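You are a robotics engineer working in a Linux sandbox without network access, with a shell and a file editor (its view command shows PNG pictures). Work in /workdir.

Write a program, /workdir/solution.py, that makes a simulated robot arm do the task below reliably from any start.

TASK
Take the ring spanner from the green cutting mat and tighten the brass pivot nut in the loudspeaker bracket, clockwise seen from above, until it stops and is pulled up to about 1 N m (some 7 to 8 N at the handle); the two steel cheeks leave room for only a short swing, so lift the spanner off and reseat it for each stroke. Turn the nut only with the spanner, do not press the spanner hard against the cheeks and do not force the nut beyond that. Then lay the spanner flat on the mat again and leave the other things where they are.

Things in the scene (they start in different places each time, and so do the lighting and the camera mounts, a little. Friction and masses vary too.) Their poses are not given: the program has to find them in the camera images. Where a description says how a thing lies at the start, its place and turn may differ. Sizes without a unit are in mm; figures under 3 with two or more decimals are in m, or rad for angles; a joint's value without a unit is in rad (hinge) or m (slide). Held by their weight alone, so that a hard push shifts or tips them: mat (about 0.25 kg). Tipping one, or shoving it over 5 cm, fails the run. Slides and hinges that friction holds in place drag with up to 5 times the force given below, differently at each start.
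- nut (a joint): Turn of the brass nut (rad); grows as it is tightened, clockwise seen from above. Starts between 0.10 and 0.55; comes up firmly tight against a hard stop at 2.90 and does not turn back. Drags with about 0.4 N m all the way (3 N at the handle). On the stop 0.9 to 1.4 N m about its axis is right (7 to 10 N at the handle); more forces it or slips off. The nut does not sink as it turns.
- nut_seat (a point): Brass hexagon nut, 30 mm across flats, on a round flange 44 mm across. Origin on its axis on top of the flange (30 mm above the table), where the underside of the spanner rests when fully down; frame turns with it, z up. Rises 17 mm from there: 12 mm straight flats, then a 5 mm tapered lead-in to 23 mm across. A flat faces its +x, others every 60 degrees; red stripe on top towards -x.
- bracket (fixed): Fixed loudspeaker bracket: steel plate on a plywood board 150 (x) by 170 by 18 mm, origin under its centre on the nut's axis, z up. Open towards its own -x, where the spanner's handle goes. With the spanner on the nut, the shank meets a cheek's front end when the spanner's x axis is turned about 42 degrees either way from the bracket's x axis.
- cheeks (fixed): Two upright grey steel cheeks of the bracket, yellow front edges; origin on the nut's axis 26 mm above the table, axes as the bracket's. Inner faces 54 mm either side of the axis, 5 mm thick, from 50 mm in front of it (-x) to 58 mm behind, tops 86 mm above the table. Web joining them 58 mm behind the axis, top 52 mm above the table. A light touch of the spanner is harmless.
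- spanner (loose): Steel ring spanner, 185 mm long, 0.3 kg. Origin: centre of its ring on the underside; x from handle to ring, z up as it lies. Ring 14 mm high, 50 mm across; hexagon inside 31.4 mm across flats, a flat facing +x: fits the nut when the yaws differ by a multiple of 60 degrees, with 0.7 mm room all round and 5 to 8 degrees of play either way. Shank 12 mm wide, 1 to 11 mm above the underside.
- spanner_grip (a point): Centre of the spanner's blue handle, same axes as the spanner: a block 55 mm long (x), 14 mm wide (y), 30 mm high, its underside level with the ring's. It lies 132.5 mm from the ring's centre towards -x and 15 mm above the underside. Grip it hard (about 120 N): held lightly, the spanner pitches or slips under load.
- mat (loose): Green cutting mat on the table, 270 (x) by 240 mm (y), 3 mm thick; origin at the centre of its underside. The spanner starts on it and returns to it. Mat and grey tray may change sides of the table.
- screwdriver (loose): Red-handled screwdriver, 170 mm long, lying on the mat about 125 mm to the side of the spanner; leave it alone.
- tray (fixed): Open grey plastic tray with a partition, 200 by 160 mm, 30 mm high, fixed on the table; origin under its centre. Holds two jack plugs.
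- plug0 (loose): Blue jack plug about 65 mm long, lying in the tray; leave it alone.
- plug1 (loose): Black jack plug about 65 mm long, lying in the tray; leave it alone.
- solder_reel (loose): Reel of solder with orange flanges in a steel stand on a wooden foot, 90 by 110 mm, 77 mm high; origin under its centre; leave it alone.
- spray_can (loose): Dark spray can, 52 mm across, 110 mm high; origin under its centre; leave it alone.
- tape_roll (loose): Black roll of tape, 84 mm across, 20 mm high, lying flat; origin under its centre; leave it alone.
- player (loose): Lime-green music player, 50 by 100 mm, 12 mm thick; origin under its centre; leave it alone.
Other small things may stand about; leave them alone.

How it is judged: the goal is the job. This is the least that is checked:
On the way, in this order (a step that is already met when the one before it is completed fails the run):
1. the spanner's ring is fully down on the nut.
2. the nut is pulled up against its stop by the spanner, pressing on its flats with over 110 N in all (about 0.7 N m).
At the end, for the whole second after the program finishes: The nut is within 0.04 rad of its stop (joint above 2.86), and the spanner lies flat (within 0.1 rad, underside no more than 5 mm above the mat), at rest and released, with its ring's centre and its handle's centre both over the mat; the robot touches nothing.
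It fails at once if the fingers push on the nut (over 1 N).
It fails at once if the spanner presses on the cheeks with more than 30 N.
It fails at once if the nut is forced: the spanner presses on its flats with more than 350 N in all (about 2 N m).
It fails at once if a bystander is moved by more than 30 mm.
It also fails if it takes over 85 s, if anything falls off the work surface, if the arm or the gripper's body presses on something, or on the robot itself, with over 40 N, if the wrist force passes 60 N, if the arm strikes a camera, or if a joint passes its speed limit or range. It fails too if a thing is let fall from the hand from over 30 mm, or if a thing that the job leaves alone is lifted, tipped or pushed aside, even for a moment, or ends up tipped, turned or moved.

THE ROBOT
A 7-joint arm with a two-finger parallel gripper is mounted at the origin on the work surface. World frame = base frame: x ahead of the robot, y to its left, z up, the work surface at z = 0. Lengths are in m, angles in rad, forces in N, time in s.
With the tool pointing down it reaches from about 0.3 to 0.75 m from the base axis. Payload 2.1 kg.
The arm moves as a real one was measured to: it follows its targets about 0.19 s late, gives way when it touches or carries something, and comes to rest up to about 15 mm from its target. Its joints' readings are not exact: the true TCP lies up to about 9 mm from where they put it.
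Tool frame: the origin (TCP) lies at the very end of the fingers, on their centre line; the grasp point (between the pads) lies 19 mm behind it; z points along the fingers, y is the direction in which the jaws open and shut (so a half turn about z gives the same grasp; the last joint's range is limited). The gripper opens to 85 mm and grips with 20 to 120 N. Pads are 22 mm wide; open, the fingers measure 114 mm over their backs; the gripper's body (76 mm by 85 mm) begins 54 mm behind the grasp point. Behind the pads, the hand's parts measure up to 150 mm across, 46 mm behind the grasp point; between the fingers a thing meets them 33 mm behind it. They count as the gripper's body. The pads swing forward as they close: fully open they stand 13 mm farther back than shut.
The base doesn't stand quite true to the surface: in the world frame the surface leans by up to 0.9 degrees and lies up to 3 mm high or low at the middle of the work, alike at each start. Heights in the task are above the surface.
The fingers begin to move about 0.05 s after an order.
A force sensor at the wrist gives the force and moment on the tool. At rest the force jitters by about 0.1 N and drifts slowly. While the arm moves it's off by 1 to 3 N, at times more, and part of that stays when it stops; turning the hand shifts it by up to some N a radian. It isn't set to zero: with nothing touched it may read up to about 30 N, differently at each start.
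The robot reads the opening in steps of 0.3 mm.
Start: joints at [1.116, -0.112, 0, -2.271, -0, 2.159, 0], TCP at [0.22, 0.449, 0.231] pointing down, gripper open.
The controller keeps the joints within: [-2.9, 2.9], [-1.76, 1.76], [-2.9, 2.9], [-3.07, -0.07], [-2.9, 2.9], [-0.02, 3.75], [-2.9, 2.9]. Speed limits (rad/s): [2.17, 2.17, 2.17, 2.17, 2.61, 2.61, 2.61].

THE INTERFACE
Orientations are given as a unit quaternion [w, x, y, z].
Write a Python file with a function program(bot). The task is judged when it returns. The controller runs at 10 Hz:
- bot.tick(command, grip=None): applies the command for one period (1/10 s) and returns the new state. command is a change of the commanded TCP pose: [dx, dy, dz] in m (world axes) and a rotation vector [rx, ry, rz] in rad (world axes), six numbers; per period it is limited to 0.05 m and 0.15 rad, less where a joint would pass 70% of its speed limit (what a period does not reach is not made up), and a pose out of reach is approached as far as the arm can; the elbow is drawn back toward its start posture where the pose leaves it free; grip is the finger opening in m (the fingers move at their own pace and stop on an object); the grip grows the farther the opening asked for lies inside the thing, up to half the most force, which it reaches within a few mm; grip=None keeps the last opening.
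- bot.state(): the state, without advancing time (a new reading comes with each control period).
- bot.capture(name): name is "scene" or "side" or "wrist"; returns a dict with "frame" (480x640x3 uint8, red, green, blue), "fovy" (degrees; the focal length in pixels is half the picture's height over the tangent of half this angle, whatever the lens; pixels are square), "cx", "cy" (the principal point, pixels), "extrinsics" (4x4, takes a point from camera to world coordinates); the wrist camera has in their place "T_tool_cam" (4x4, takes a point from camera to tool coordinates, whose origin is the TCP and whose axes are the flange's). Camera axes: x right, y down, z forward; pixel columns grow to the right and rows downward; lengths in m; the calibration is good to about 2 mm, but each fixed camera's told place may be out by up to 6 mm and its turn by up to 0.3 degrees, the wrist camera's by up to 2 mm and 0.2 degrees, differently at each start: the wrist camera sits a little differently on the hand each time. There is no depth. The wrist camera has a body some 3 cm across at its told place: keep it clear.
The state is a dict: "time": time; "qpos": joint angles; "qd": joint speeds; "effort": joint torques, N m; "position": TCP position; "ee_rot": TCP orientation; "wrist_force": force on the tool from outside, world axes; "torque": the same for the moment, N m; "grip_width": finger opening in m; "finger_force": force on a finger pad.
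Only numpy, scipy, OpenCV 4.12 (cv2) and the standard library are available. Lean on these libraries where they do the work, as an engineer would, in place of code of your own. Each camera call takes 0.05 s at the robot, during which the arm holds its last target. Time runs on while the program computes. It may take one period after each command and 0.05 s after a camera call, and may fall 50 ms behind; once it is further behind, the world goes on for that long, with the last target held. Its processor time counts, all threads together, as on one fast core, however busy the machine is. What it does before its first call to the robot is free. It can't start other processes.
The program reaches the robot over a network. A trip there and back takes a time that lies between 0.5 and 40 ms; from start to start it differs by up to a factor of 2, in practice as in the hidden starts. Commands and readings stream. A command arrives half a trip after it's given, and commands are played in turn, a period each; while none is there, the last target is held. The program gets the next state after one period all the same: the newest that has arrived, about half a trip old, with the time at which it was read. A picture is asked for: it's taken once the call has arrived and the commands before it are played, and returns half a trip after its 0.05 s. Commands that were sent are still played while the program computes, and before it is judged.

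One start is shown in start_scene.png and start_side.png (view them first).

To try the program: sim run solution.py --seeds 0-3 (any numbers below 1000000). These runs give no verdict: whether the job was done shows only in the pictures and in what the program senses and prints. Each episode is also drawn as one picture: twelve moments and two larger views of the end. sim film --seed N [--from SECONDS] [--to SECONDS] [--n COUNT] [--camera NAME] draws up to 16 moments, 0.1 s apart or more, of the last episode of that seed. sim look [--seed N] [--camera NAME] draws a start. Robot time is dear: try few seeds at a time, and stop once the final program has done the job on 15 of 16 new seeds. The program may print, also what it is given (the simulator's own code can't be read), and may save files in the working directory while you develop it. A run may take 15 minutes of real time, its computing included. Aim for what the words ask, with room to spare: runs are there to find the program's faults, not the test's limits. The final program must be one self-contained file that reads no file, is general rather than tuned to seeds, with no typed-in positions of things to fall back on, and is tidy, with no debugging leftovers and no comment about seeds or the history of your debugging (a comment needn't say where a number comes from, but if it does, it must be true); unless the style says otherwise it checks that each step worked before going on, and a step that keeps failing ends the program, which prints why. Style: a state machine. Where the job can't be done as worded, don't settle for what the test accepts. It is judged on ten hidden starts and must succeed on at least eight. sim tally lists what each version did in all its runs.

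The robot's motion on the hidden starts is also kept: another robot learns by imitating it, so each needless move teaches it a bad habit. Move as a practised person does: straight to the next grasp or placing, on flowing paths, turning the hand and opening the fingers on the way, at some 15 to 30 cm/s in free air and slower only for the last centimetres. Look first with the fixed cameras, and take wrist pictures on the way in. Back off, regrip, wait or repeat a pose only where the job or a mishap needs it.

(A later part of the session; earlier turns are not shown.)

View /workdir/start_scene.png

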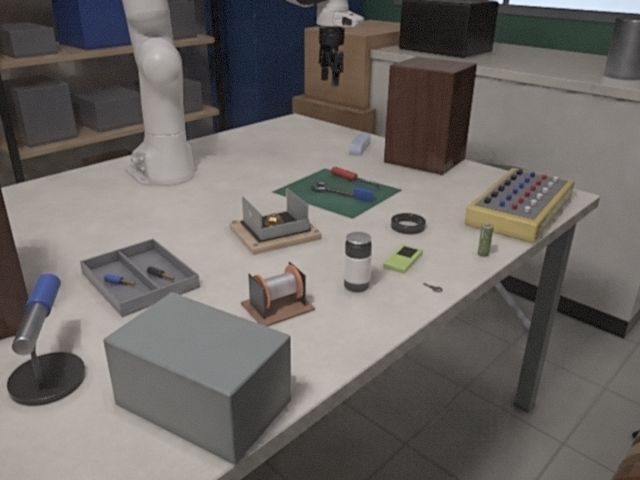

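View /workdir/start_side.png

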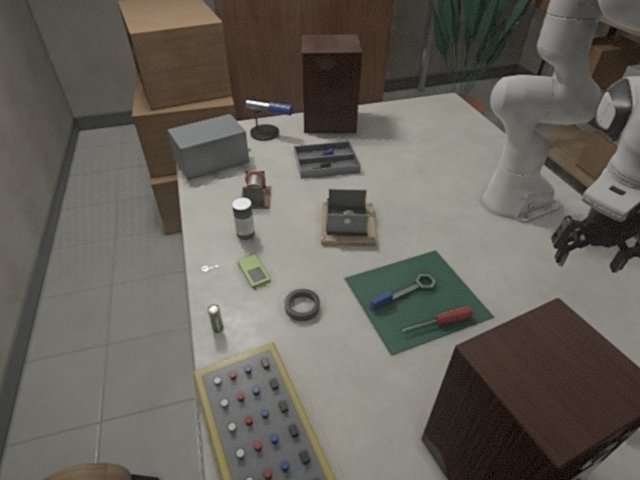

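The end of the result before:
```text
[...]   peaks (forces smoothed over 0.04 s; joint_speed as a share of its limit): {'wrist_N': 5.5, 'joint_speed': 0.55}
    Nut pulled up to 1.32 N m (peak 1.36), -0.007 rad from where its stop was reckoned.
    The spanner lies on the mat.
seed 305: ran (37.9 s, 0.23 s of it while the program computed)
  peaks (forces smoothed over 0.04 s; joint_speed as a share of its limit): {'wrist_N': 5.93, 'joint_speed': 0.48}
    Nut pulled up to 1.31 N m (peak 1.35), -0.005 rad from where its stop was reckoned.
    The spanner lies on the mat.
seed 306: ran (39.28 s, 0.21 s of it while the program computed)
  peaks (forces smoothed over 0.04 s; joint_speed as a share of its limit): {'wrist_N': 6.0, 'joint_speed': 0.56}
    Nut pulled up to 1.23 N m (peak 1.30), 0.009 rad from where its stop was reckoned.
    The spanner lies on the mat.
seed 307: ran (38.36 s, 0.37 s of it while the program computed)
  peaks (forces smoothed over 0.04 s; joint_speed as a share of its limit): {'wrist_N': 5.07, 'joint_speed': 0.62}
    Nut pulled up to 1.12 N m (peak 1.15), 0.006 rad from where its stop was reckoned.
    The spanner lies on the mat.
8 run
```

```bash
cd /workdir && sim run solution.py --seeds 308-315 2>&1 | tail -80
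```

```bash
cd /workdir && wc solution.py && grep -n -i 'DEV\|seed\|debug\|open(' solution.py; awk 'length>120' solution.py | wc -l; cat solution.py
```

```text
seed 308: ran (38.21 s, 0.23 s of it while the program computed)
  peaks (forces smoothed over 0.04 s; joint_speed as a share of its limit): {'wrist_N': 9.54, 'joint_speed': 0.48}
  printed:
    Nut pulled up to 1.25 N m (peak 1.27), -0.013 rad from where its stop was reckoned.
    The spanner lies on the mat.
seed 309: ran (38.44 s, 0.26 s of it while the program computed)
  peaks (forces smoothed over 0.04 s; joint_speed as a share of its limit): {'wrist_N': 5.75, 'joint_speed': 0.58}
  printed:
    Nut pulled up to 1.22 N m (peak 1.25), -0.008 rad from where its stop was reckoned.
    The spanner lies on the mat.
seed 310: ran (38.37 s, 0.27 s of it while the program computed)
  peaks (forces smoothed over 0.04 s; joint_speed as a share of its limit): {'wrist_N': 6.86, 'joint_speed': 0.54}
  printed:
    Nut pulled up to 1.22 N m (peak 1.26), -0.007 rad from where its stop was reckoned.
    The spanner lies on the mat.
seed 311: ran (37.06 s, 0.28 s of it while the program computed)
  peaks (forces smoothed over 0.04 s; joint_speed as a share of its limit): {'wrist_N': 6.05, 'joint_speed': 0.6}
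  printed:
    Nut pulled up to 1.35 N m (peak 1.41), -0.002 rad from where its stop was reckoned.
    The spanner lies on the mat.
seed 312: ran (35.36 s, 0.24 s of it while the program computed)
  peaks (forces smoothed over 0.04 s; joint_speed as a share of its limit): {'wrist_N': 6.97, 'joint_speed': 0.5}
  printed:
    Nut pulled up to 1.31 N m (peak 1.36), -0.001 rad from where its stop was reckoned.
    The spanner lies on the mat.
seed 313: ran (37.81 s, 0.22 s of it while the program computed)
  peaks (forces smoothed over 0.04 s; joint_speed as a share of its limit): {'wrist_N': 6.91, 'joint_speed': 0.5}
  printed:
    Nut pulled up to 1.26 N m (peak 1.30), -0.002 rad from where its stop was reckoned.
    The spanner lies on the mat.
seed 314: ran (37.08 s, 0.28 s of it while the program computed)
  peaks (forces smoothed over 0.04 s; joint_speed as a share of its limit): {'wrist_N': 8.5, 'joint_speed': 0.5}
  printed:
    Nut pulled up to 1.34 N m (peak 1.37), -0.004 rad from where its stop was reckoned.
    The spanner lies on the mat.
seed 315: ran (41.87 s, 0.27 s of it while the program computed)
  peaks (forces smoothed over 0.04 s; joint_speed as a share of its limit): {'wrist_N': 5.81, 'joint_speed': 0.48}
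  printed:
    Nut pulled up to 1.27 N m (peak 1.28), -0.006 rad from where its stop was reckoned.
    The spanner lies on the mat.
seed 308 drawn, picture: /workdir/pics/film_86_308.png
seed 309 drawn, picture: /workdir/pics/film_86_309.png
seed 310 drawn, picture: /workdir/pics/film_86_310.png
seed 311 drawn, picture: /workdir/pics/film_86_311.png
seed 312 drawn, picture: /workdir/pics/film_86_312.png
seed 313 drawn, picture: /workdir/pics/film_86_313.png
seed 314 drawn, picture: /workdir/pics/film_86_314.png
seed 315 drawn, picture: /workdir/pics/film_86_315.png
8 run
```

```text
  828  4752 39382 solution.py
1
"""Tighten the bracket's pivot nut with the ring spanner, then lay the spanner back on its mat.

The fixed cameras give rough places. Wrist pictures taken on the way refine them by fitting
edge models. The ring is seated and the nut pulled up by feel, with the wrist force sensor.
Units are m, rad, N and s, except that shapes are written in mm.
"""
from collections import Counter

import cv2
import numpy as np
from scipy.interpolate import CubicHermiteSpline
from scipy.ndimage import maximum_filter1d
from scipy.spatial import ConvexHull
from scipy.spatial.transform import Rotation


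class Failure(Exception):
    """The job cannot go on; the message says why."""


def rot_z(angle):
    c, s = np.cos(angle), np.sin(angle)
    return np.array([[c, -s, 0], [s, c, 0], [0, 0, 1]])


def heading(angle):
    return np.array([np.cos(angle), np.sin(angle), 0.0])


def wrap(angle, period=2 * np.pi):
    return (angle + period / 2) % period - period / 2


# ---------------------------------------------------------------- pictures and edge models
# A thing's pose is [x, y, z, yaw, lean about x, lean about y].
SURFACE_LEAN = (0.0016, -0.012)     # calibrated from wrist pictures


def lying(position, yaw):
    return np.array([*position, yaw, *SURFACE_LEAN])


def attitude(pose):
    return Rotation.from_rotvec([pose[4], pose[5], 0]).as_matrix() @ rot_z(pose[3])


def sample(image, pixels):
    """Bilinear lookup of an image at an array of pixel positions."""
    table = pixels.reshape(-1, pixels.shape[-2], 2).astype(np.float32)
    return cv2.remap(image, table, None, cv2.INTER_LINEAR).reshape(pixels.shape[:-1] + image.shape[2:])


def mirrored(left_half):
    return np.array(left_half + [(640 - u, v) for u, v in reversed(left_half)], np.int32)


# The parts of the wrist picture that the hand covers.
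OPEN_HAND = mirrored([(0, 480), (0, 450), (125, 355), (200, 355), (205, 310), (232, 290), (275, 290), (275, 435)])
HOLDING_HAND = mirrored([(0, 480), (0, 466), (190, 352), (243, 355), (248, 305), (280, 290), (284, 205)])


class View:
    """A picture with its pinhole camera, placed in the world."""

    def __init__(self, shot, camera_to_world, covered=None):
        self.image = cv2.GaussianBlur(shot["frame"].astype(np.float32), (0, 0), 0.8)
        self.focal = len(self.image) / 2 / np.tan(np.radians(shot["fovy"]) / 2)
        self.centre = np.array([shot["cx"], shot["cy"]])
        self.rot, self.eye = camera_to_world[:3, :3], camera_to_world[:3, 3]
        self.clear = np.zeros(self.image.shape[:2], np.uint8)
        self.clear[4:-4, 4:-4] = 1
        if covered is not None:
            cv2.fillPoly(self.clear, [covered], 0)

    def project(self, points):
        local = (points - self.eye) @ self.rot
        return self.focal * local[..., :2] / local[..., 2:] + self.centre

    def colours(self, points):
        """Red, green and blue seen at world points."""
        return np.moveaxis(sample(self.image, self.project(points)) + 1, -1, 0)

    def tones(self, pixels):
        """Colours with the shadows lifted and the hues stressed, for finding edges."""
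        tone = np.sqrt(sample(self.image, pixels))
        return 2 * tone - tone.mean(-1, keepdims=True)


def rectangle(x0, x1, y0, y1, z):
    return np.array([[x0, y0, z], [x1, y0, z], [x1, y1, z], [x0, y1, z]]) / 1000


def box(x0, x1, y0, y1, z0, z1):
    return rectangle(x0, x1, y0, y1, z0), rectangle(x0, x1, y0, y1, z1)


def polygon(across, z, sides=6, x=0, y=0):
    """Regular polygon with a flat facing +x, from its width across flats."""
    angles = (np.arange(sides) + 0.5) * 2 * np.pi / sides
    radius = across / 2 / np.cos(np.pi / sides)
    return np.c_[x + radius * np.cos(angles), y + radius * np.sin(angles), np.full(sides, z)] / 1000


def outline(corners):
    return list(zip(corners, np.roll(corners, -1, axis=0)))


def wireframe(bottom, top):
    return outline(bottom) + outline(top) + list(zip(bottom, top))


class Model:
    """Points along a thing's edges, and the convex solids that can hide them."""

    def __init__(self, edges, solids, spacing):
        points, tangents = [], []
        for a, b in edges:
            length = np.linalg.norm(b - a)
            count = max(1, round(length / spacing))
            points += [a + (b - a) * (i + 0.8) / (count + 0.6) for i in range(count)]
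            tangents += [(b - a) / length] * count
        self.points, self.tangents = np.array(points), np.array(tangents)
        self.solids = [np.unique(ConvexHull(np.vstack(s)).equations.round(7), axis=0) for s in solids]

    def visible(self, view, pose):
        """World positions and picture normals of the edge points that the view can see."""
        rot = attitude(pose)
        rays = (view.eye - pose[:3]) @ rot - self.points
        seen = np.ones(len(rays), bool)
        for planes in self.solids:
            rate = rays @ planes[:, :3].T + 1e-12
            cut = -(self.points @ planes[:, :3].T + planes[:, 3] + 0.0002) / rate
            seen &= np.where(rate < 0, cut, 0).max(1).clip(0) >= np.where(rate > 0, cut, 1).min(1)
        points = self.points @ rot.T + pose[:3]
        pixels = view.project(points)
        along = view.project(points + 0.001 * self.tangents @ rot.T) - pixels
        length = np.linalg.norm(along, axis=1)
        seen &= (sample(view.clear, pixels) > 0) & (length > 0.3 * np.median(length))
        return points[seen], along[seen, ::-1] * [1, -1] / length[seen, None]

    def probe(self, views, pose, reach):
        """Contrast across each edge point in half-pixel steps, and its shift per change of pose."""
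        offsets = np.arange(-reach - 1, reach + 1.1, 0.5)
        contrast, shifts = [np.zeros((1, len(offsets) - 4))], [np.zeros((1, 6))]
        for view in views:
            points, normals = self.visible(view, pose)
            if len(points) < 10:
                continue
            pixels = view.project(points)
            tones = view.tones(pixels[:, None] + offsets[:, None] * normals[:, None])
            contrast.append(np.linalg.norm(tones[:, 4:] - tones[:, :-4], axis=2))
            motions = [*np.eye(3)] + [np.cross(axis, points - pose[:3]) for axis in np.eye(3)[[2, 0, 1]]]
            moved = np.array([view.project(points + 1e-4 * motion) - pixels for motion in motions])
            shifts.append(np.sum(moved * normals, axis=2).T / 1e-4)
        return np.vstack(contrast), np.vstack(shifts)

    def search(self, views, pose, distance, angle):
        """The pose on a grid around the given one whose edges meet the most contrast."""
        reach = 36
        contrast, shifts = (a[::2] for a in self.probe(views, pose, reach))
        slides, pitch = np.linspace(-distance, distance, 13, retstep=True)
        blur = 1 + 2 * round(0.7 * pitch * np.median(np.linalg.norm(shifts[:, :2], axis=1)))
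        contrast = maximum_filter1d(contrast / (contrast + 2), blur, axis=1)
        turns = np.linspace(-angle, angle, 9 if angle else 1)
        steps = np.stack(np.meshgrid(slides, slides, 0, turns, 0, 0), -1).reshape(-1, 6)
        index = np.rint(2 * (steps @ shifts.T + reach)).astype(int).clip(0, 4 * reach)
        return pose + steps[np.argmax(contrast[np.arange(len(contrast)), index].sum(1))]

    def refine(self, views, pose, spread, reaches=(5, 3, 2, 2)):
        """Robust least-squares fit to the edges; also the share of points that lie on one.

        spread says how far each part of the given pose may be out.
        """
        start, firmness = pose, np.diag(1 / np.square(spread))
        for reach in reaches:
            contrast, shifts = self.probe(views, pose, reach)
            offsets = np.linspace(-reach, reach, contrast.shape[1])
            peak = np.argmax(contrast * np.exp(-0.5 * (offsets / reach) ** 2), axis=1).clip(1, len(offsets) - 2)
            before, top, after = (contrast[np.arange(len(peak)), peak + i] for i in (-1, 0, 1))
            found = offsets[peak] + np.clip(0.25 * (after - before) / (2 * top - before - after).clip(1e-3), -0.5, 0.5)
            step = np.zeros(6)
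            for scale in (reach, reach / 2, 0.7, 0.5):
                weight = 0.1 * np.clip(top - 0.3, 0, 1) / (1 + ((found - shifts @ step) / scale) ** 2)
                step = np.linalg.solve((shifts.T * weight) @ shifts + firmness,
                                       shifts.T @ (weight * found) + firmness @ (start - pose))
            pose = pose + step
        return pose, np.sum((np.abs(found - shifts @ step) < 1) & (top > 0.6)) / max(len(top), 60)

    def locate(self, views, pose, distance, angle, height_error):
        """Search coarsely, then finely, then fit."""
        if distance > 0.01:
            pose = self.search(views, pose, distance, angle)
        pose = self.search(views, pose, 0.006, 0.05)
        return self.refine(views, pose, [0.05, 0.05, height_error, 0.5, 0.008, 0.008])


MAT_HALF = np.array([0.135, 0.12])
MAT_TOP = 0.003
SEAT_HEIGHT = 0.030
NUT_HEIGHT = 0.017
SPANNER_LENGTH = 0.1325     # from the handle's centre to the ring's

# The spanner, from the centre of its ring's underside.
HANDLE = box(-160, -105, -7, 7, 0, 30)
SHANK = box(-105, -22, -6, 6, 1, 11)
RING = polygon(43.4, 0), polygon(43.4, 14)
SPANNER = Model(wireframe(*HANDLE) + outline(SHANK[1])[::2] + outline(RING[1]) + outline(polygon(31.4, 14)),
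                [HANDLE, SHANK, RING], 0.003)

# The bracket and the nut, from the nut's seat.
BOARD = box(-75, 75, -85, 85, -30, -12)
PLATE = box(-51, 63, -66, 66, -12, -4)
CHEEKS = [box(-50, 58, 54, 59, -4, 56), box(-50, 58, -59, -54, -4, 56)]
WEB = box(58, 63, -59, 59, -4, 22)
FLANGE = polygon(44, 0, 36)
SCREWS = [edge for y in (-75, 75) for edge in outline(polygon(10, -10.5, 16, -65, y))]
HEXAGONS = polygon(30, 0), polygon(30, 12), polygon(23, 17)
BRACKET = Model(wireframe(*BOARD) + outline(PLATE[0]) + wireframe(*CHEEKS[0]) + wireframe(*CHEEKS[1])
                + outline(WEB[1]) + outline(FLANGE) + SCREWS, [BOARD, PLATE, *CHEEKS, WEB, HEXAGONS], 0.006)
NUT = Model(wireframe(*HEXAGONS[:2]) + outline(HEXAGONS[2]) + list(zip(*HEXAGONS[1:])) + outline(FLANGE),
            [HEXAGONS], 0.0015)


# ---------------------------------------------------------------- finding things
CELL = 0.003
WORK_AREA = np.moveaxis(np.mgrid[0.15:0.85:CELL, -0.6:0.6:CELL, 0:1], 0, -1)[:, :, 0]


def hue_map(view, height):
    """log(red / green) and log(green / blue) over the work area, with the table as white."""
    red, green, blue = np.log(view.colours(WORK_AREA + [0, 0, height]))
    return [hue - np.median(hue[::4, ::4]) for hue in (red - green, green - blue)]


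def is_green(red_green, green_blue):
    return (red_green < -0.14) & (green_blue > 0.02) & (green_blue < 0.1 - red_green)


def blueness(red_green, green_blue):
    return np.clip(np.minimum(-green_blue, -red_green - green_blue), 0, 0.4)


def is_plywood(red_green, green_blue):
    return (green_blue > 0.055) & (green_blue < 0.3) & (red_green > 0.025) & (red_green < 1.35 * green_blue)


def largest_blob(mask):
    """The work area's points in the mask's largest connected part."""
    count, labels, stats, _ = cv2.connectedComponentsWithStats(mask.astype(np.uint8))
    return WORK_AREA[labels == (1 + np.argmax(stats[1:, cv2.CC_STAT_AREA]) if count > 1 else -1)]


def on_mat(mat, points, margin=0.0):
    return np.all(np.abs((points - mat[:3]) @ rot_z(mat[3]))[..., :2] < MAT_HALF + margin, axis=-1)


def find_mat(views):
    green = np.any([is_green(*hue_map(view, MAT_TOP)) for view in views], axis=0)
    blob = largest_blob(cv2.morphologyEx(green.astype(np.uint8), cv2.MORPH_OPEN, np.ones((3, 3))))
    if len(blob) * CELL ** 2 < 0.025:
        raise Failure("the mat is not in sight")
    corners = cv2.boxPoints(cv2.minAreaRect(blob[:, :2].astype(np.float32)))
    side = max(corners[1] - corners[0], corners[2] - corners[1], key=np.linalg.norm)
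    return lying([*corners.mean(0), MAT_TOP], np.arctan2(side[1], side[0]))


def shank_directions(views, mat, handle):
    """The two yaws at which steel best hides the mat's green, starting from the handle."""
    shank = np.linspace([0.04, 0, 0.01], [0.1, 0, 0.01], 12)
    steel = np.vstack([shank, polygon(38, 10, 12) + [SPANNER_LENGTH, 0, 0]])
    beside = np.vstack([shank + [0, 0.03, 0], shank - [0, 0.03, 0]])
    yaws = np.radians(np.arange(0, 360, 2))
    turns = np.array([rot_z(yaw).T for yaw in yaws])
    score = np.where(on_mat(mat, handle + SPANNER_LENGTH * turns[:, 0], 0.01), 0.0, -10.0)
    for view in views:
        for shape, weight in ((steel, -1), (beside, 0.5)):
            points = handle + shape @ turns
            red, green, _ = view.colours(points)
            greenness = np.clip(np.log(green / red), 0, 0.6)
            inside = on_mat(mat, points, -0.008)
            score += weight * np.where(inside, greenness, np.median(greenness[inside])).mean(1)
    best = yaws[np.argmax(score)]
    return best, yaws[np.argmax(score - 10 * (np.abs(wrap(yaws - best)) < 0.3))]


def find_spanner(views, mat):
    """Blue patches on the mat as its handle, judged by how well the spanner's edges fit there."""
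    blues = [cv2.GaussianBlur(blueness(*hue_map(view, 0.02)), (0, 0), 2) * on_mat(mat, WORK_AREA, 0.02)
             for view in views]
    fits = []
    for blue in (np.sqrt(np.prod(blues, axis=0)), *blues):
        if blue.max() < 0.03:
            continue
        handle = largest_blob(blue > 0.55 * blue.max()).mean(0) + [0, 0, MAT_TOP]
        for yaw in shank_directions(views, mat, handle):
            fits.append(SPANNER.locate(views, lying(handle + SPANNER_LENGTH * heading(yaw), yaw), 0.018, 0.14, 0.002))
        if max(fit for _, fit in fits) > 0.55:
            break
    pose, fit = max(fits, key=lambda fit: fit[1], default=(None, 0))
    if fit < 0.3:
        raise Failure("the spanner is not in sight")
    return pose


def find_bracket(views):
    """Places with a rim of plywood, judged by how well the bracket's edges fit there.

    The bracket must open towards the robot's side for the handle to be within reach.
    """
    wood = sum(is_plywood(*hue_map(view, 0.018)).astype(np.float32) for view in views)
    span = np.arange(-45, 46) * CELL
    patch = np.stack(np.meshgrid(span, span, indexing="ij"), -1)
    yaws = np.radians(np.arange(-45, 46, 5))
    scores = []
    for yaw in yaws:
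        inset = np.min([0.075, 0.085] - np.abs(patch @ rot_z(yaw)[:2, :2]), axis=-1)
        rim = (inset > 0) & (inset < 0.018)
        kernel = (rim - 0.5 * ((inset < -0.018) & (inset > -0.035)) - 0.3 * (inset > 0.025)) / rim.sum()
        scores.append(cv2.filter2D(wood, -1, kernel.astype(np.float32), borderType=cv2.BORDER_CONSTANT))
    scores, fits = np.array(scores), []
    for _ in range(3):
        turn, *cell = np.unravel_index(np.argmax(scores), scores.shape)
        centre = WORK_AREA[tuple(cell)]
        pose, fit = BRACKET.locate(views, lying(centre + [0, 0, SEAT_HEIGHT], yaws[turn]), 0.018, 0.12, 0.002)
        fits.append((fit * scores[turn, *cell], pose))
        scores[:, np.linalg.norm(WORK_AREA - centre, axis=-1) < 0.05] = 0
< truncated lines 329-515 >
... 3.5                     # downward force that seats the ring
SIXTH = np.pi / 3
PLAY = np.radians(6.5)          # by which the hand runs ahead of the nut it turns
# The spanner's yaw from the bracket's; the shank meets the cheeks at 42 degrees.
SEAT_LIMIT, STROKE_END, SWING_LIMIT = np.radians([36, -33, 37.5])
LEAST_TURN, MOST_TURN = 2.35, 2.80      # from the nut's start to its stop
FLATS_AT_STOP = np.radians(-12.8)       # the nut's yaw from the bracket's on its stop, as measured
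STROKE_RATE, CREEP_RATE, BRAKING = 0.6, 0.06, 0.8
TIGHT, FIRM, TORQUE_LIMIT = 1.1, 1.3, 1.9
TRIES = 3


class Job:
    """A state machine: each state is a method that returns the next one, or None at the end."""

    def __init__(self, bot):
        self.bot = bot
        self.arm = Arm(bot)
        self.feel = Feel(self.arm)
        self.setbacks = Counter()
        self.mat = self.spanner = self.bracket = None   # poses
        self.seat = None        # where the ring's centre is when fully down on the nut
        self.flats = None       # the spanner's yaw that matches the nut's flats
        self.to_go = None       # how far the nut is reckoned to be from its stop
        self.drags = []         # torques felt while the nut ran freely
        self.searches = None    # searches still to try, once the ring has stuck
        self.mat_height = None  # of the ring when the spanner lay on the mat

    def run(self, state):
        """Run from a state to the end; False if a step failed for good."""
        try:
            while state:
                state = state()
        except Failure as failure:
            print("Stopped:", failure)
            return False
        return True

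    def setback(self, reason):
        self.setbacks[reason] += 1
        if self.setbacks[reason] >= TRIES:
            raise Failure(reason)
        print("Trying again:", reason)

    def holding(self):
        return 0.011 < self.arm.state["grip_width"] < 0.016 and self.arm.state["finger_force"] > 40

    def check_hold(self):
        if not self.holding():
            raise Failure("the spanner has slipped in the fingers")

    def over_handle(self, height, most_twist=np.inf):
        """The TCP's target above the handle, with the hand's x axis towards the ring."""
        position = self.spanner[:3] - GRIP_DISTANCE * heading(self.spanner[3]) + [0, 0, height]
        bearing = np.arctan2(position[1], position[0])
        return np.r_[position, np.clip(self.spanner[3], bearing - most_twist, bearing + most_twist)]

    def over_nut(self, height):
        return np.r_[self.seat + [0, 0, height], self.flats]

    def ring_height(self):
        return self.arm.place()[2] - self.seat[2]

    def see_spanner(self, distance, angle):
        pose, fit = SPANNER.locate([self.arm.look(OPEN_HAND)], self.spanner, distance, angle, 0.004)
        if fit > 0.45:
            self.spanner = pose
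        return fit > 0.45

    def rise_clear(self):
        """Straight up until nothing on the table is in the spanner's way."""
        arm = self.arm
        if arm.target[2] < CLEAR_HEIGHT - 0.01:
            arm.glide(np.r_[arm.target[:2], CLEAR_HEIGHT, arm.target[3]], 0.12, [0, 0, 0.1, 0])

    def press_down(self, sway=STILL):
        """One period of lowering the ring with a light force, giving way to a push from the side."""
        force = self.feel.wrench()[:3]
        sideways = force[:2] * max(0, 1 - 0.8 / (np.linalg.norm(force[:2]) + 1e-9))
        descent = 0.025 * np.clip(1 - force[2] / (1.3 * PRESS), -0.5, 1)
        self.arm.step(self.arm.target + sway + PERIOD * np.r_[0.003 * sideways, -descent, 0], servo=LEVEL)

    # The states.

    def survey(self):
        """Find the things with the fixed cameras."""
        views = [View(shot, np.array(shot["extrinsics"])) for shot in map(self.bot.capture, ("side", "scene"))]
        self.mat = find_mat(views)
        self.spanner = find_spanner(views, self.mat)
        self.bracket = find_bracket(views)
        bearing = np.arctan2(*self.over_handle(0)[1::-1])
        self.spanner[3] = bearing + wrap(self.spanner[3] - bearing)
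        return self.reach

    def reach(self):
        """Bring the open fingers round the handle, looking on the way down."""
        arm = self.arm
        arm.glide(self.over_handle(0.13, EASY_TWIST), 0.22, [0, 0, -0.08, 0], OPENING)
        if not self.see_spanner(0.018, 0.14):
            arm.hold(3)
            if not self.see_spanner(0.03, 0.25):
                self.setback("the wrist camera does not find the spanner")
                return self.survey
        arm.glide(self.over_handle(0.055), 0.09, [0, 0, -0.06, 0], turn_rate=0.25)
        self.see_spanner(0.006, 0.05)
        arm.glide(self.over_handle(GRIP_HEIGHT), 0.055)
        return self.grasp

    def grasp(self):
        """Grip hard, and see where the spanner sits in the hand."""
        arm = self.arm
        arm.hold(2, 0.03)
        arm.hold(3, 0.0, LEVEL)
        for _ in range(4):
            if not self.holding():
                arm.hold(1, servo=LEVEL)
        if not self.holding():
            arm.hold(3, OPENING)
            self.rise_clear()
            self.setback("the fingers do not close on the handle")
            return self.reach
        yaw = arm.place()[3]
        along = (self.spanner[:3] - arm.tcp) @ heading(self.spanner[3])
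        guess = lying([*(arm.tcp + along * heading(yaw))[:2], self.spanner[2]], yaw)
        seen, fit = SPANNER.refine([arm.look()], guess, [0.003, 0.003, 0.0005, 0.001, 0.001, 0.001], (9, 5, 3, 2))
        arm.lead(((seen if fit > 0.3 else guess)[:3] - arm.tcp) @ arm.rot)
        arm.payload = SPANNER_WEIGHT
        self.mat_height = arm.place()[2]
        return self.carry

    def carry(self):
        """Pass beside the bracket, where the fingers do not hide the nut, and see how it is turned."""
        arm = self.arm
        self.rise_clear()
        self.check_hold()
        frame = rot_z(self.bracket[3])
        side = np.copysign(1, (arm.tcp - self.bracket[:3]) @ frame[:, 1])
        unseen = "the wrist camera does not find the nut"
        if self.setbacks[unseen]:
            side = -side
        viewpoint = self.bracket[:3] + frame @ [GRIP_DISTANCE - 0.06, side * 0.085, 0.13]
        arm.glide(np.r_[viewpoint, self.bracket[3]], 0.2, np.r_[frame @ [-0.02, -side * 0.1, -0.01], 0])
        view = arm.look(HOLDING_HAND)
        bracket, fit = BRACKET.locate([view], self.bracket, 0.015, 0.06, 0.004)
        nut, nut_fit = find_nut(view, bracket)
        if fit < 0.35 or nut_fit < 0.35:
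            self.setback(unseen)
            return self.carry
        self.bracket, self.seat = bracket, nut[:3]
        self.flats = bracket[3] + SEAT_LIMIT - (bracket[3] + SEAT_LIMIT - nut[3]) % SIXTH
        if self.to_go is None:
            self.to_go = (LEAST_TURN + MOST_TURN) / 2
        return self.approach

    def approach(self):
        """Come down between the cheeks, correcting by the board's front, which is still in view."""
        arm = self.arm
        arm.glide(self.over_nut(0.1), 0.12, [0, 0, -0.07, 0], turn_rate=0.65)
        arm.glide(self.over_nut(0.075), 0.09, [0, 0, -0.08, 0])
        views = [arm.look(HOLDING_HAND)]
        bracket, fit = BRACKET.refine(views, BRACKET.search(views, self.bracket, 0.01, 0),
                                      [0.005, 0.005, 0.001, 0.003, 0.001, 0.001])
        if fit > 0.25:
            self.seat = bracket[:3]
        arm.glide(self.over_nut(HOVER), 0.055, [0, 0, -0.025, 0])
        return self.touch

    def touch(self):
        """Zero the force sensor over the last millimetres of free air."""
        arm, feel = self.arm, self.feel
        self.check_hold()
        feel.calibrate(self.seat[2] + arm.point[2] + NUT_HEIGHT + 0.004)
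        for _ in range(12):
            if self.ring_height() < NUT_HEIGHT or feel.wrench()[2] > 2:
                break
            if self.ring_height() > NUT_HEIGHT + 0.003:
                feel.tare()
            arm.step(arm.target - [0, 0, 0.025 * PERIOD, 0])
        self.searches = None
        return self.lower

    def lower(self):
        """Lower the ring onto the flange, letting the nut's lead-in push it to the middle."""
        heights, resting = [], 0
        while len(heights) < 9 or heights[-9] - heights[-1] > 0.0008:
            self.press_down()
            heights.append(self.ring_height())
            resting = resting + 1 if self.feel.wrench()[2] > 0.7 * PRESS else 0
            if resting >= 2 and heights[-1] < 0.006 and heights[-2] - heights[-1] < 0.0007:
                self.seat = self.arm.place()[:3]
                return self.stroke
        if self.searches is None:
            on_top = heights[-1] > NUT_HEIGHT - 0.003
            self.searches = [self.circle, self.rock, self.circle] if on_top else [self.rock, self.circle, self.rock]
        if self.searches:
            print(f"The ring sticks {1000 * heights[-1]:.0f} mm above its seat; searching.")
            return self.searches.pop(0)
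        self.setback("the ring does not go down on the nut")
        return self.carry

    def sway(self, offsets):
        """Move the pressed ring through offsets [x, y, z, yaw]; stop as soon as it drops."""
        start = self.ring_height()
        for change in np.diff(offsets, axis=0):
            self.press_down(change)
            if self.ring_height() < start - 0.003:
                self.flats = self.arm.target[3] = self.arm.place()[3]
                break
        return self.lower

    def rock(self):
        """Search for the flats by turning the spanner to and fro."""
        yaws = self.arm.target[3] + np.radians(11) * np.sin(np.linspace(0, 2 * np.pi, 36))
        yaws = yaws.clip(self.bracket[3] - SWING_LIMIT, self.bracket[3] + SWING_LIMIT)
        return self.sway(np.outer(yaws, [0, 0, 0, 1]))

    def circle(self):
        """Search for the lead-in along a spiral."""
        angles = np.linspace(0, 4 * np.pi, 50)
        return self.sway(0.008 * np.sqrt(angles / angles[-1])[:, None] * [[*heading(a), 0] for a in angles])

    def stroke(self):
        """Turn clockwise to the end of the swing, or creep onto the stop and pull the nut up."""
        arm, feel = self.arm, self.feel
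        self.to_go += wrap(self.flats - self.bracket[3] - FLATS_AT_STOP - self.to_go, SIXTH)
        stop = self.flats - PLAY - self.to_go
        end = self.bracket[3] + STROKE_END
        rate, torques, yaws, stalled = 0.0, [], [], False
        while not stalled:
            torques.append(feel.torque())
            yaws.append(arm.place()[3])
            to_end = arm.target[3] - (end - 0.01 - 0.025 * np.median(torques[-4:]))
            to_creep = arm.target[3] - (stop + 0.07)
            if to_end < 0.002:
                arm.hold(2, servo=LEVEL)
                break
            if to_creep > 0:
                most = TORQUE_LIMIT
                if yaws[-1] < self.flats - PLAY - 0.03:
                    self.drags.append(torques[-1])
            else:
                # A stall short of the reckoned stop may be a rough spot: push a little harder there.
                drag = np.median(self.drags[-8:] or [0])
                most = max(drag + 0.25, FIRM) if yaws[-1] > stop + 0.04 else max(drag + 0.16, TIGHT)
                most = min(most, TORQUE_LIMIT)
            allowed = min(STROKE_RATE, np.sqrt(2 * BRAKING * to_end),
                          np.sqrt(CREEP_RATE ** 2 + 2 * BRAKING * max(to_creep, 0)))
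            rate = min(rate + 0.15, allowed * np.clip((most + 0.02 - torques[-1]) / 0.15, -1, 1))
            sink = 0.002 * (2.0 - feel.wrench()[2])
            arm.step(arm.target - PERIOD * np.r_[0, 0, sink, rate], servo=LEVEL)
            stalled = len(torques) > 5 and np.mean(torques[-4:]) > most - 0.06 and yaws[-4] - yaws[-1] < 0.006
        reached = min(arm.place()[3] + PLAY, self.flats)
        driving = np.median(torques[-5:]) > 0.2
        # If the ring slipped off at some unknown point, half the swing is the best guess.
        self.to_go -= (self.flats - reached) * (1 if driving else 0.5)
        self.flats = reached
        arm.glide(np.r_[self.seat, self.flats - 0.3 * PLAY], 0.05, [0, 0, 0.01, 0], servo=LEVEL)
        arm.glide(self.over_nut(HOVER - 0.003), 0.045, [0, 0, 0.06 if stalled else 0.02, 0])
        if not driving:
            self.setback("the ring does not drive the nut")
            return self.carry
        if stalled and self.to_go < 0.1:
            print(f"Nut pulled up to {np.mean(torques[-4:]):.2f} N m (peak {max(torques):.2f}), "
                  f"{self.to_go:.3f} rad from where its stop was reckoned.")
            return self.put_back
        if stalled:
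            self.setback("the nut jams short of its stop")
        if self.to_go < -SIXTH:
            raise Failure("the nut does not come up against its stop")
        return self.swing_back

    def swing_back(self):
        """Swing the lifted spanner back to the next pair of flats."""
        if self.flats + SIXTH < self.bracket[3] + SWING_LIMIT:
            self.flats += SIXTH
        self.arm.glide(self.over_nut(HOVER), 0.05, [0, 0, -0.015, 0], turn_rate=0.7)
        return self.touch

    def put_back(self):
        """Carry the spanner to its own side of the mat and lower it there, lengthwise."""
        arm, feel = self.arm, self.feel
        self.rise_clear()
        yaw = wrap(self.mat[3], np.pi)
        middle = self.spanner[:3] - SPANNER_LENGTH / 2 * heading(self.spanner[3])
        across = np.clip((middle - self.mat[:3]) @ rot_z(yaw)[:, 1], -0.07, 0.07)
        spot = (self.mat[:3] + rot_z(yaw) @ [SPANNER_LENGTH / 2, across, 0])[:2]
        arm.glide(np.r_[spot, CLEAR_HEIGHT, yaw], 0.2, [0, 0, -0.1, 0])
        arm.glide(np.r_[spot, self.mat_height + 0.015, yaw], 0.09, [0, 0, -0.022, 0])
        feel.calibrate(CLEAR_HEIGHT)
        for _ in range(17):
            if arm.place()[2] > self.mat_height + 0.013:
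                feel.tare()
            elif feel.wrench()[2] > 0.7 * SPANNER_WEIGHT:
                return self.release
            arm.step(arm.target - [0, 0, 0.022 * PERIOD, 0])
        raise Failure("the spanner does not reach the mat")

    def release(self):
        """Let go, draw back, and see that the spanner lies on the mat."""
        arm = self.arm
        self.spanner = lying(arm.place()[:3], arm.place()[3])
        arm.payload = 0.0
        arm.step(np.r_[arm.target[:2], arm.place()[2], arm.target[3]], 0.02, LEVEL)
        arm.hold(2, OPENING, LEVEL)
        arm.glide(arm.target + [0, 0, 0.09, 0], 0.09)
        arm.hold(3)
        seen = self.see_spanner(0.012, 0.1)
        if not (seen and on_mat(self.mat, self.spanner[:3]) and on_mat(self.mat, self.over_handle(0)[:3])):
            raise Failure("the spanner is not seen lying on the mat")
        print("The spanner lies on the mat.")


def program(bot):
    job = Job(bot)
    if not job.run(job.survey) and job.holding():
        job.run(job.put_back)
```

View /workdir/pics/film_86_311.png

```bash
cd /workdir && sim tally 2>&1 | tail -60; awk 'length>120 {print NR": "length": "$0}' solution.py; sed -n 325,520p solution.py
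```

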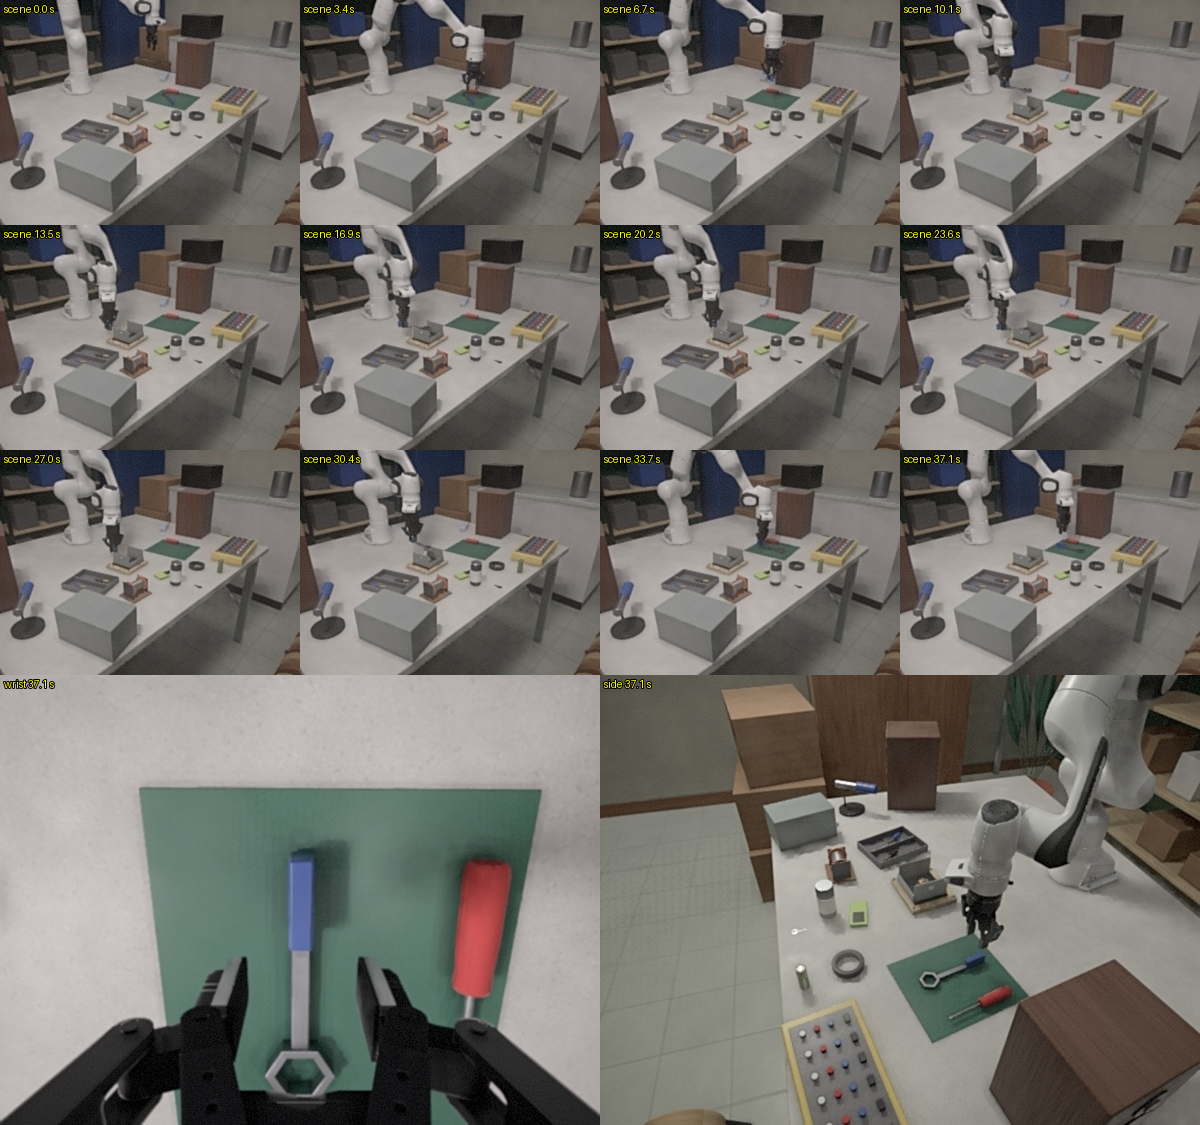

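```text
version 1, cap.py: 8 runs, on seeds 0-7; peak wrist force 0 N, highest fall 0 mm, largest shift of a thing to be left alone 0 mm
version 2, ex1.py: 1 runs, on seeds 4; peak wrist force 2 N, highest fall 0 mm, largest shift of a thing to be left alone 0 mm
version 3, ex2.py: 1 runs, on seeds 4; peak wrist force 6 N, highest fall 0 mm, largest shift of a thing to be left alone 0 mm
version 4, dev.py: 16 runs, on seeds 0-10,102-103,105-106,124; peak wrist force 8 N, highest fall 0 mm, largest shift of a thing to be left alone 0 mm
version 5, surv.py: 30 runs, on seeds 100-129; peak wrist force 0 N, highest fall 0 mm, largest shift of a thing to be left alone 0 mm
version 6, inj.py: 2 runs, on seeds 105,124; peak wrist force 7 N, highest fall 0 mm, largest shift of a thing to be left alone 0 mm
version 7, solution.py: 8 runs, on seeds 200-207; peak wrist force 9 N, highest fall 0 mm, largest shift of a thing to be left alone 0 mm
version 8, dev.py: 4 runs, on seeds 5,124,206; peak wrist force 8 N, highest fall 0 mm, largest shift of a thing to be left alone 0 mm
version 9, solution.py as it stands: 16 runs, on seeds 300-315; peak wrist force 10 N, highest fall 0 mm, largest shift of a thing to be left alone 3 mm
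444: 122:         duration = max(np.linalg.norm(span[:3]) / speed, abs(span[3]) / turn_rate, abs(span[3] - swing) / WRIST_RATE, 0.3)
        fits.append((fit * scores[turn, *cell], pose))
        scores[:, np.linalg.norm(WORK_AREA - centre, axis=-1) < 0.05] = 0
    merit, pose = max(fits, key=lambda fit: fit[0])
    if merit < 0.1:
        raise Failure("the bracket is not in sight")
    return pose


def find_nut(view, bracket):
    """The nut's pose, with its yaw up to a sixth of a turn, and how well it fits."""
    spread = [0.003, 0.003, 0.0002, 0.4, 0.001, 0.001]
    fits = [NUT.refine([view], bracket + [0, 0, 0, yaw, 0, 0], spread, (3, 2))[0]
            for yaw in np.radians(np.arange(0, 60, 10))]
    merits = [np.mean(np.tanh(NUT.probe([view], pose, 0.5)[0].max(1) / 2)) for pose in fits]
    return NUT.refine([view], fits[np.argmax(merits)], spread, (2, 2))


# ---------------------------------------------------------------- the arm
PERIOD = 0.1
POINTING_DOWN = np.diag([1.0, -1.0, -1.0])
PICTURE_AGE = 0.055         # how much older a picture is than the first reading after it
WRIST_RATE = 1.0            # highest mean speed of the last joint in a move
TOOL_LENGTH = 0.1734        # from the flange to the TCP
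# Modified Denavit-Hartenberg table: a, d, alpha.
LINKS = [(0, 0.333, 0), (0, 0, -np.pi / 2), (0, 0.316, np.pi / 2), (0.0825, 0, np.pi / 2),
         (-0.0825, 0.384, -np.pi / 2), (0, 0, np.pi / 2), (0.088, 0, np.pi / 2)]
# The arm behaves as springs at the joints and the flange, with dry friction and a little sag.
JOINT_SPRINGS = np.diag([40.0, 30, 50, 25, 35, 25, 10])
FLANGE_SPRINGS = np.diag([320.0, 320, 320, 15, 15, 15])
JOINT_FRICTION = np.array([0.61, 1.03, 0.72, 0.71, 0.88, 0.63, 0.41])
JOINT_SAG = np.array([0, -1.03, 0, 0.49, 0, 0, 0])
# True joint angles less their readings, calibrated from wrist pictures and seatings.
JOINT_OFFSETS = np.array([2.8, -2.8, 1.6, -9.4, 17.1, -0.2, 6.1]) / 1000
# Which errors (x, y, z, then turns about them) the servo corrects; in the rest the arm gives way.
FREE = np.ones(6)
LEVEL = np.array([0, 0, 0, 1, 1, 0])
STILL = np.zeros(4)


def jacobian(joints, point):
    rot, origin, axes, origins = np.eye(3), np.zeros(3), [], []
    for (a, d, alpha), angle in zip(LINKS, joints):
        c, s = np.cos(alpha), np.sin(alpha)
        rot = rot @ [[1, 0, 0], [0, c, -s], [0, s, c]]
        origin = origin + rot @ [a, 0, d]
        rot = rot @ rot_z(angle)
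        axes.append(rot[:, 2])
        origins.append(origin)
    return np.hstack([np.cross(axes, point - np.array(origins)), axes]).T


def difference(pose, other):
    """The shift and rotation vector from one (position, rotation) to another."""
    return np.r_[pose[0] - other[0], Rotation.from_matrix(pose[1] @ other[1].T).as_rotvec()]


def displaced(pose, change):
    return pose[0] + change[:3], Rotation.from_rotvec(change[3:]).as_matrix() @ pose[1]


class Arm:
    """Leads a point fixed in the downward-pointing hand along targets [x, y, z, yaw]."""

    def __init__(self, bot):
        self.bot = bot
        self.record = []
        self.read(bot.state())
        self.point = np.zeros(3)
        self.target = np.r_[self.tcp, np.arctan2(self.rot[1, 0], self.rot[0, 0])]
        self.velocity = STILL
        self.wanted = self.expected = (self.tcp, self.rot)
        self.commanded = displaced(self.wanted, -self.misreading)
        self.sliding = np.zeros(7)
        self.trim = np.zeros(6)
        self.payload = 0.0

    def read(self, state):
        self.state = state
        told = np.array(state["position"]), Rotation.from_quat(state["ee_rot"], scalar_first=True).as_matrix()
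        self.misreading = jacobian(state["qpos"], told[0]) @ JOINT_OFFSETS
        self.tcp, self.rot = displaced(told, self.misreading)
        self.wrench = np.r_[state["wrist_force"], state["torque"]]
        if not self.record or state["time"] > self.record[-1][0]:
            self.record.append([state["time"], *self.tcp, *self.rot[:2, 0], *self.wrench[[0, 1, 5]]])

    def lead(self, point):
        """Make the targets refer to another point, given in the tool frame."""
        self.target = self.target + np.r_[self.wanted[1] @ (point - self.point), 0]
        self.point = point

    def place(self):
        """Measured [x, y, z, yaw] of the point that is led."""
        yaw = self.target[3] + wrap(np.arctan2(self.rot[1, 0], self.rot[0, 0]) - self.target[3])
        return np.r_[self.tcp + self.rot @ self.point, yaw]

    def step(self, target, grip=None, servo=FREE):
        """One period towards the target, making up for the joints' friction and sag."""
        rot = rot_z(target[3]) @ POINTING_DOWN
        wanted = (target[:3] - rot @ self.point, rot)
        error = servo * difference(self.expected, (self.tcp, self.rot))
        at_tcp = jacobian(self.state["qpos"], self.tcp)
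        at_flange = jacobian(self.state["qpos"], self.tcp - TOOL_LENGTH * self.rot[:, 2])
        joint_motion = np.linalg.pinv(at_tcp) @ (difference(wanted, self.wanted) + 0.35 * error)
        self.sliding = np.clip(self.sliding + joint_motion / 0.004, -1, 1)
        lag = difference(self.wanted, self.expected)
        self.trim += 0.06 * error / (1 + np.sum((lag / np.repeat([0.008, 0.053], 3)) ** 2))
        torque = 0.82 * JOINT_FRICTION * self.sliding + JOINT_SAG + self.payload * at_tcp[2]
        give = at_tcp @ np.linalg.solve(JOINT_SPRINGS + at_flange.T @ FLANGE_SPRINGS @ at_flange, torque)
        command = difference(displaced(wanted, give - self.misreading + self.trim + 0.5 * error), self.commanded)
        command /= max(1, np.linalg.norm(command[:3]) / 0.048, np.linalg.norm(command[3:]) / 0.145)
        self.read(self.bot.tick(command, grip))
        self.commanded = displaced(self.commanded, command)
        self.wanted, self.expected = wanted, displaced(self.expected, 0.48 * lag)
        self.velocity, self.target = (target - self.target) / PERIOD, np.array(target)

    def glide(self, goal, speed, end_velocity=STILL, grip=None, turn_rate=0.92, servo=FREE):
        """A smooth curve that carries on from the present velocity; speed and turn_rate are means."""
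        span = goal - self.target
        swing = wrap(np.arctan2(goal[1], goal[0]) - np.arctan2(self.target[1], self.target[0]))
        duration = max(np.linalg.norm(span[:3]) / speed, abs(span[3]) / turn_rate, abs(span[3] - swing) / WRIST_RATE, 0.3)
        times = PERIOD * np.arange(1, np.ceil(duration / PERIOD) + 1)
        for target in CubicHermiteSpline([0, times[-1]], [self.target, goal], [self.velocity, end_velocity])(times):
            self.step(target, grip, servo)

    def hold(self, periods, grip=None, servo=FREE):
        for _ in range(periods):
            self.step(self.target, grip, servo)

    def look(self, covered=None):
        """A wrist picture, placed where the hand was when it was taken."""
        before, start = (self.tcp, self.rot), self.state["time"]
        shot = self.bot.capture("wrist")
        self.read(self.bot.state())
        share = 1 - PICTURE_AGE / max(self.state["time"] - start, 0.05)
        tool = np.eye(4)
        tool[:3, 3], tool[:3, :3] = displaced(before, share * difference((self.tcp, self.rot), before))
        self.expected = displaced(self.expected, 0.3 * difference(self.wanted, self.expected))
        return View(shot, tool @ shot["T_tool_cam"], covered)


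class Feel:
    """The wrist sensor, less its reading in free air, which changes as the hand turns."""

    def __init__(self, arm):
        self.arm = arm
        self.turning = np.zeros(3)      # the part of the free force that is fixed in the tool frame
        self.drift = 0.0                # of the free moment about z, per radian of swing about the nut
        self.recent = []

    def calibrate(self, free_height):
        """Fit both to the readings taken above free_height, and start a new zero."""
        time, x, y, z, cos, sin, force_x, force_y, moment = np.array(self.arm.record).T
        direction = cos + 1j * sin
        acceleration = np.gradient(np.gradient(x + 1j * y, time), time)
        terms = np.c_[direction, np.ones_like(x), acceleration]
        free = z > free_height
        turning = np.linalg.lstsq(terms[free], (force_x + 1j * force_y)[free], rcond=None)[0][0]
        self.turning = np.array([turning.real, -turning.imag, 0])
        swing = free & (time > time[-1] - 1.8)
        yaws = np.unwrap(np.angle(direction[swing]))
        if swing.any() and np.ptp(yaws) > 0.6:
            self.drift = np.polyfit(yaws, moment[swing], 1)[0]
        self.recent = []
        self.tare()

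    def steady_reading(self):
        return self.arm.wrench - np.r_[self.arm.rot @ self.turning, 0, 0, self.drift * self.arm.place()[3]]

    def tare(self):
        self.recent = self.recent[-3:] + [self.steady_reading()]

    def wrench(self):
        return self.steady_reading() - np.mean(self.recent, axis=0)

    def torque(self):
        """The clockwise torque that the hand exerts about the upright axis through the point led."""
        wrench = self.wrench()
        return wrench[5] - np.cross(self.arm.rot @ self.arm.point, wrench[:3])[2]


# ---------------------------------------------------------------- the job
GRIP_DISTANCE = 0.125           # from the ring's centre to the pads' centre
GRIP_HEIGHT = 0.006             # of the fingertips above the spanner's underside
OPENING = 0.045
EASY_TWIST = 2.75               # the hand turns this far before the elbow has to swing round
SPANNER_WEIGHT = 3.0
CLEAR_HEIGHT = 0.115            # above the cheeks and the things that stand near
HOVER = NUT_HEIGHT + 0.009      # of the ring above its seat between strokes
PRESS = 3.5                     # downward force that seats the ring
SIXTH = np.pi / 3
PLAY = np.radians(6.5)          # by which the hand runs ahead of the nut it turns
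# The spanner's yaw from the bracket's; the shank meets the cheeks at 42 degrees.
SEAT_LIMIT, STROKE_END, SWING_LIMIT = np.radians([36, -33, 37.5])
LEAST_TURN, MOST_TURN = 2.35, 2.80      # from the nut's start to its stop
FLATS_AT_STOP = np.radians(-12.8)       # the nut's yaw from the bracket's on its stop, as measured
STROKE_RATE, CREEP_RATE, BRAKING = 0.6, 0.06, 0.8
```

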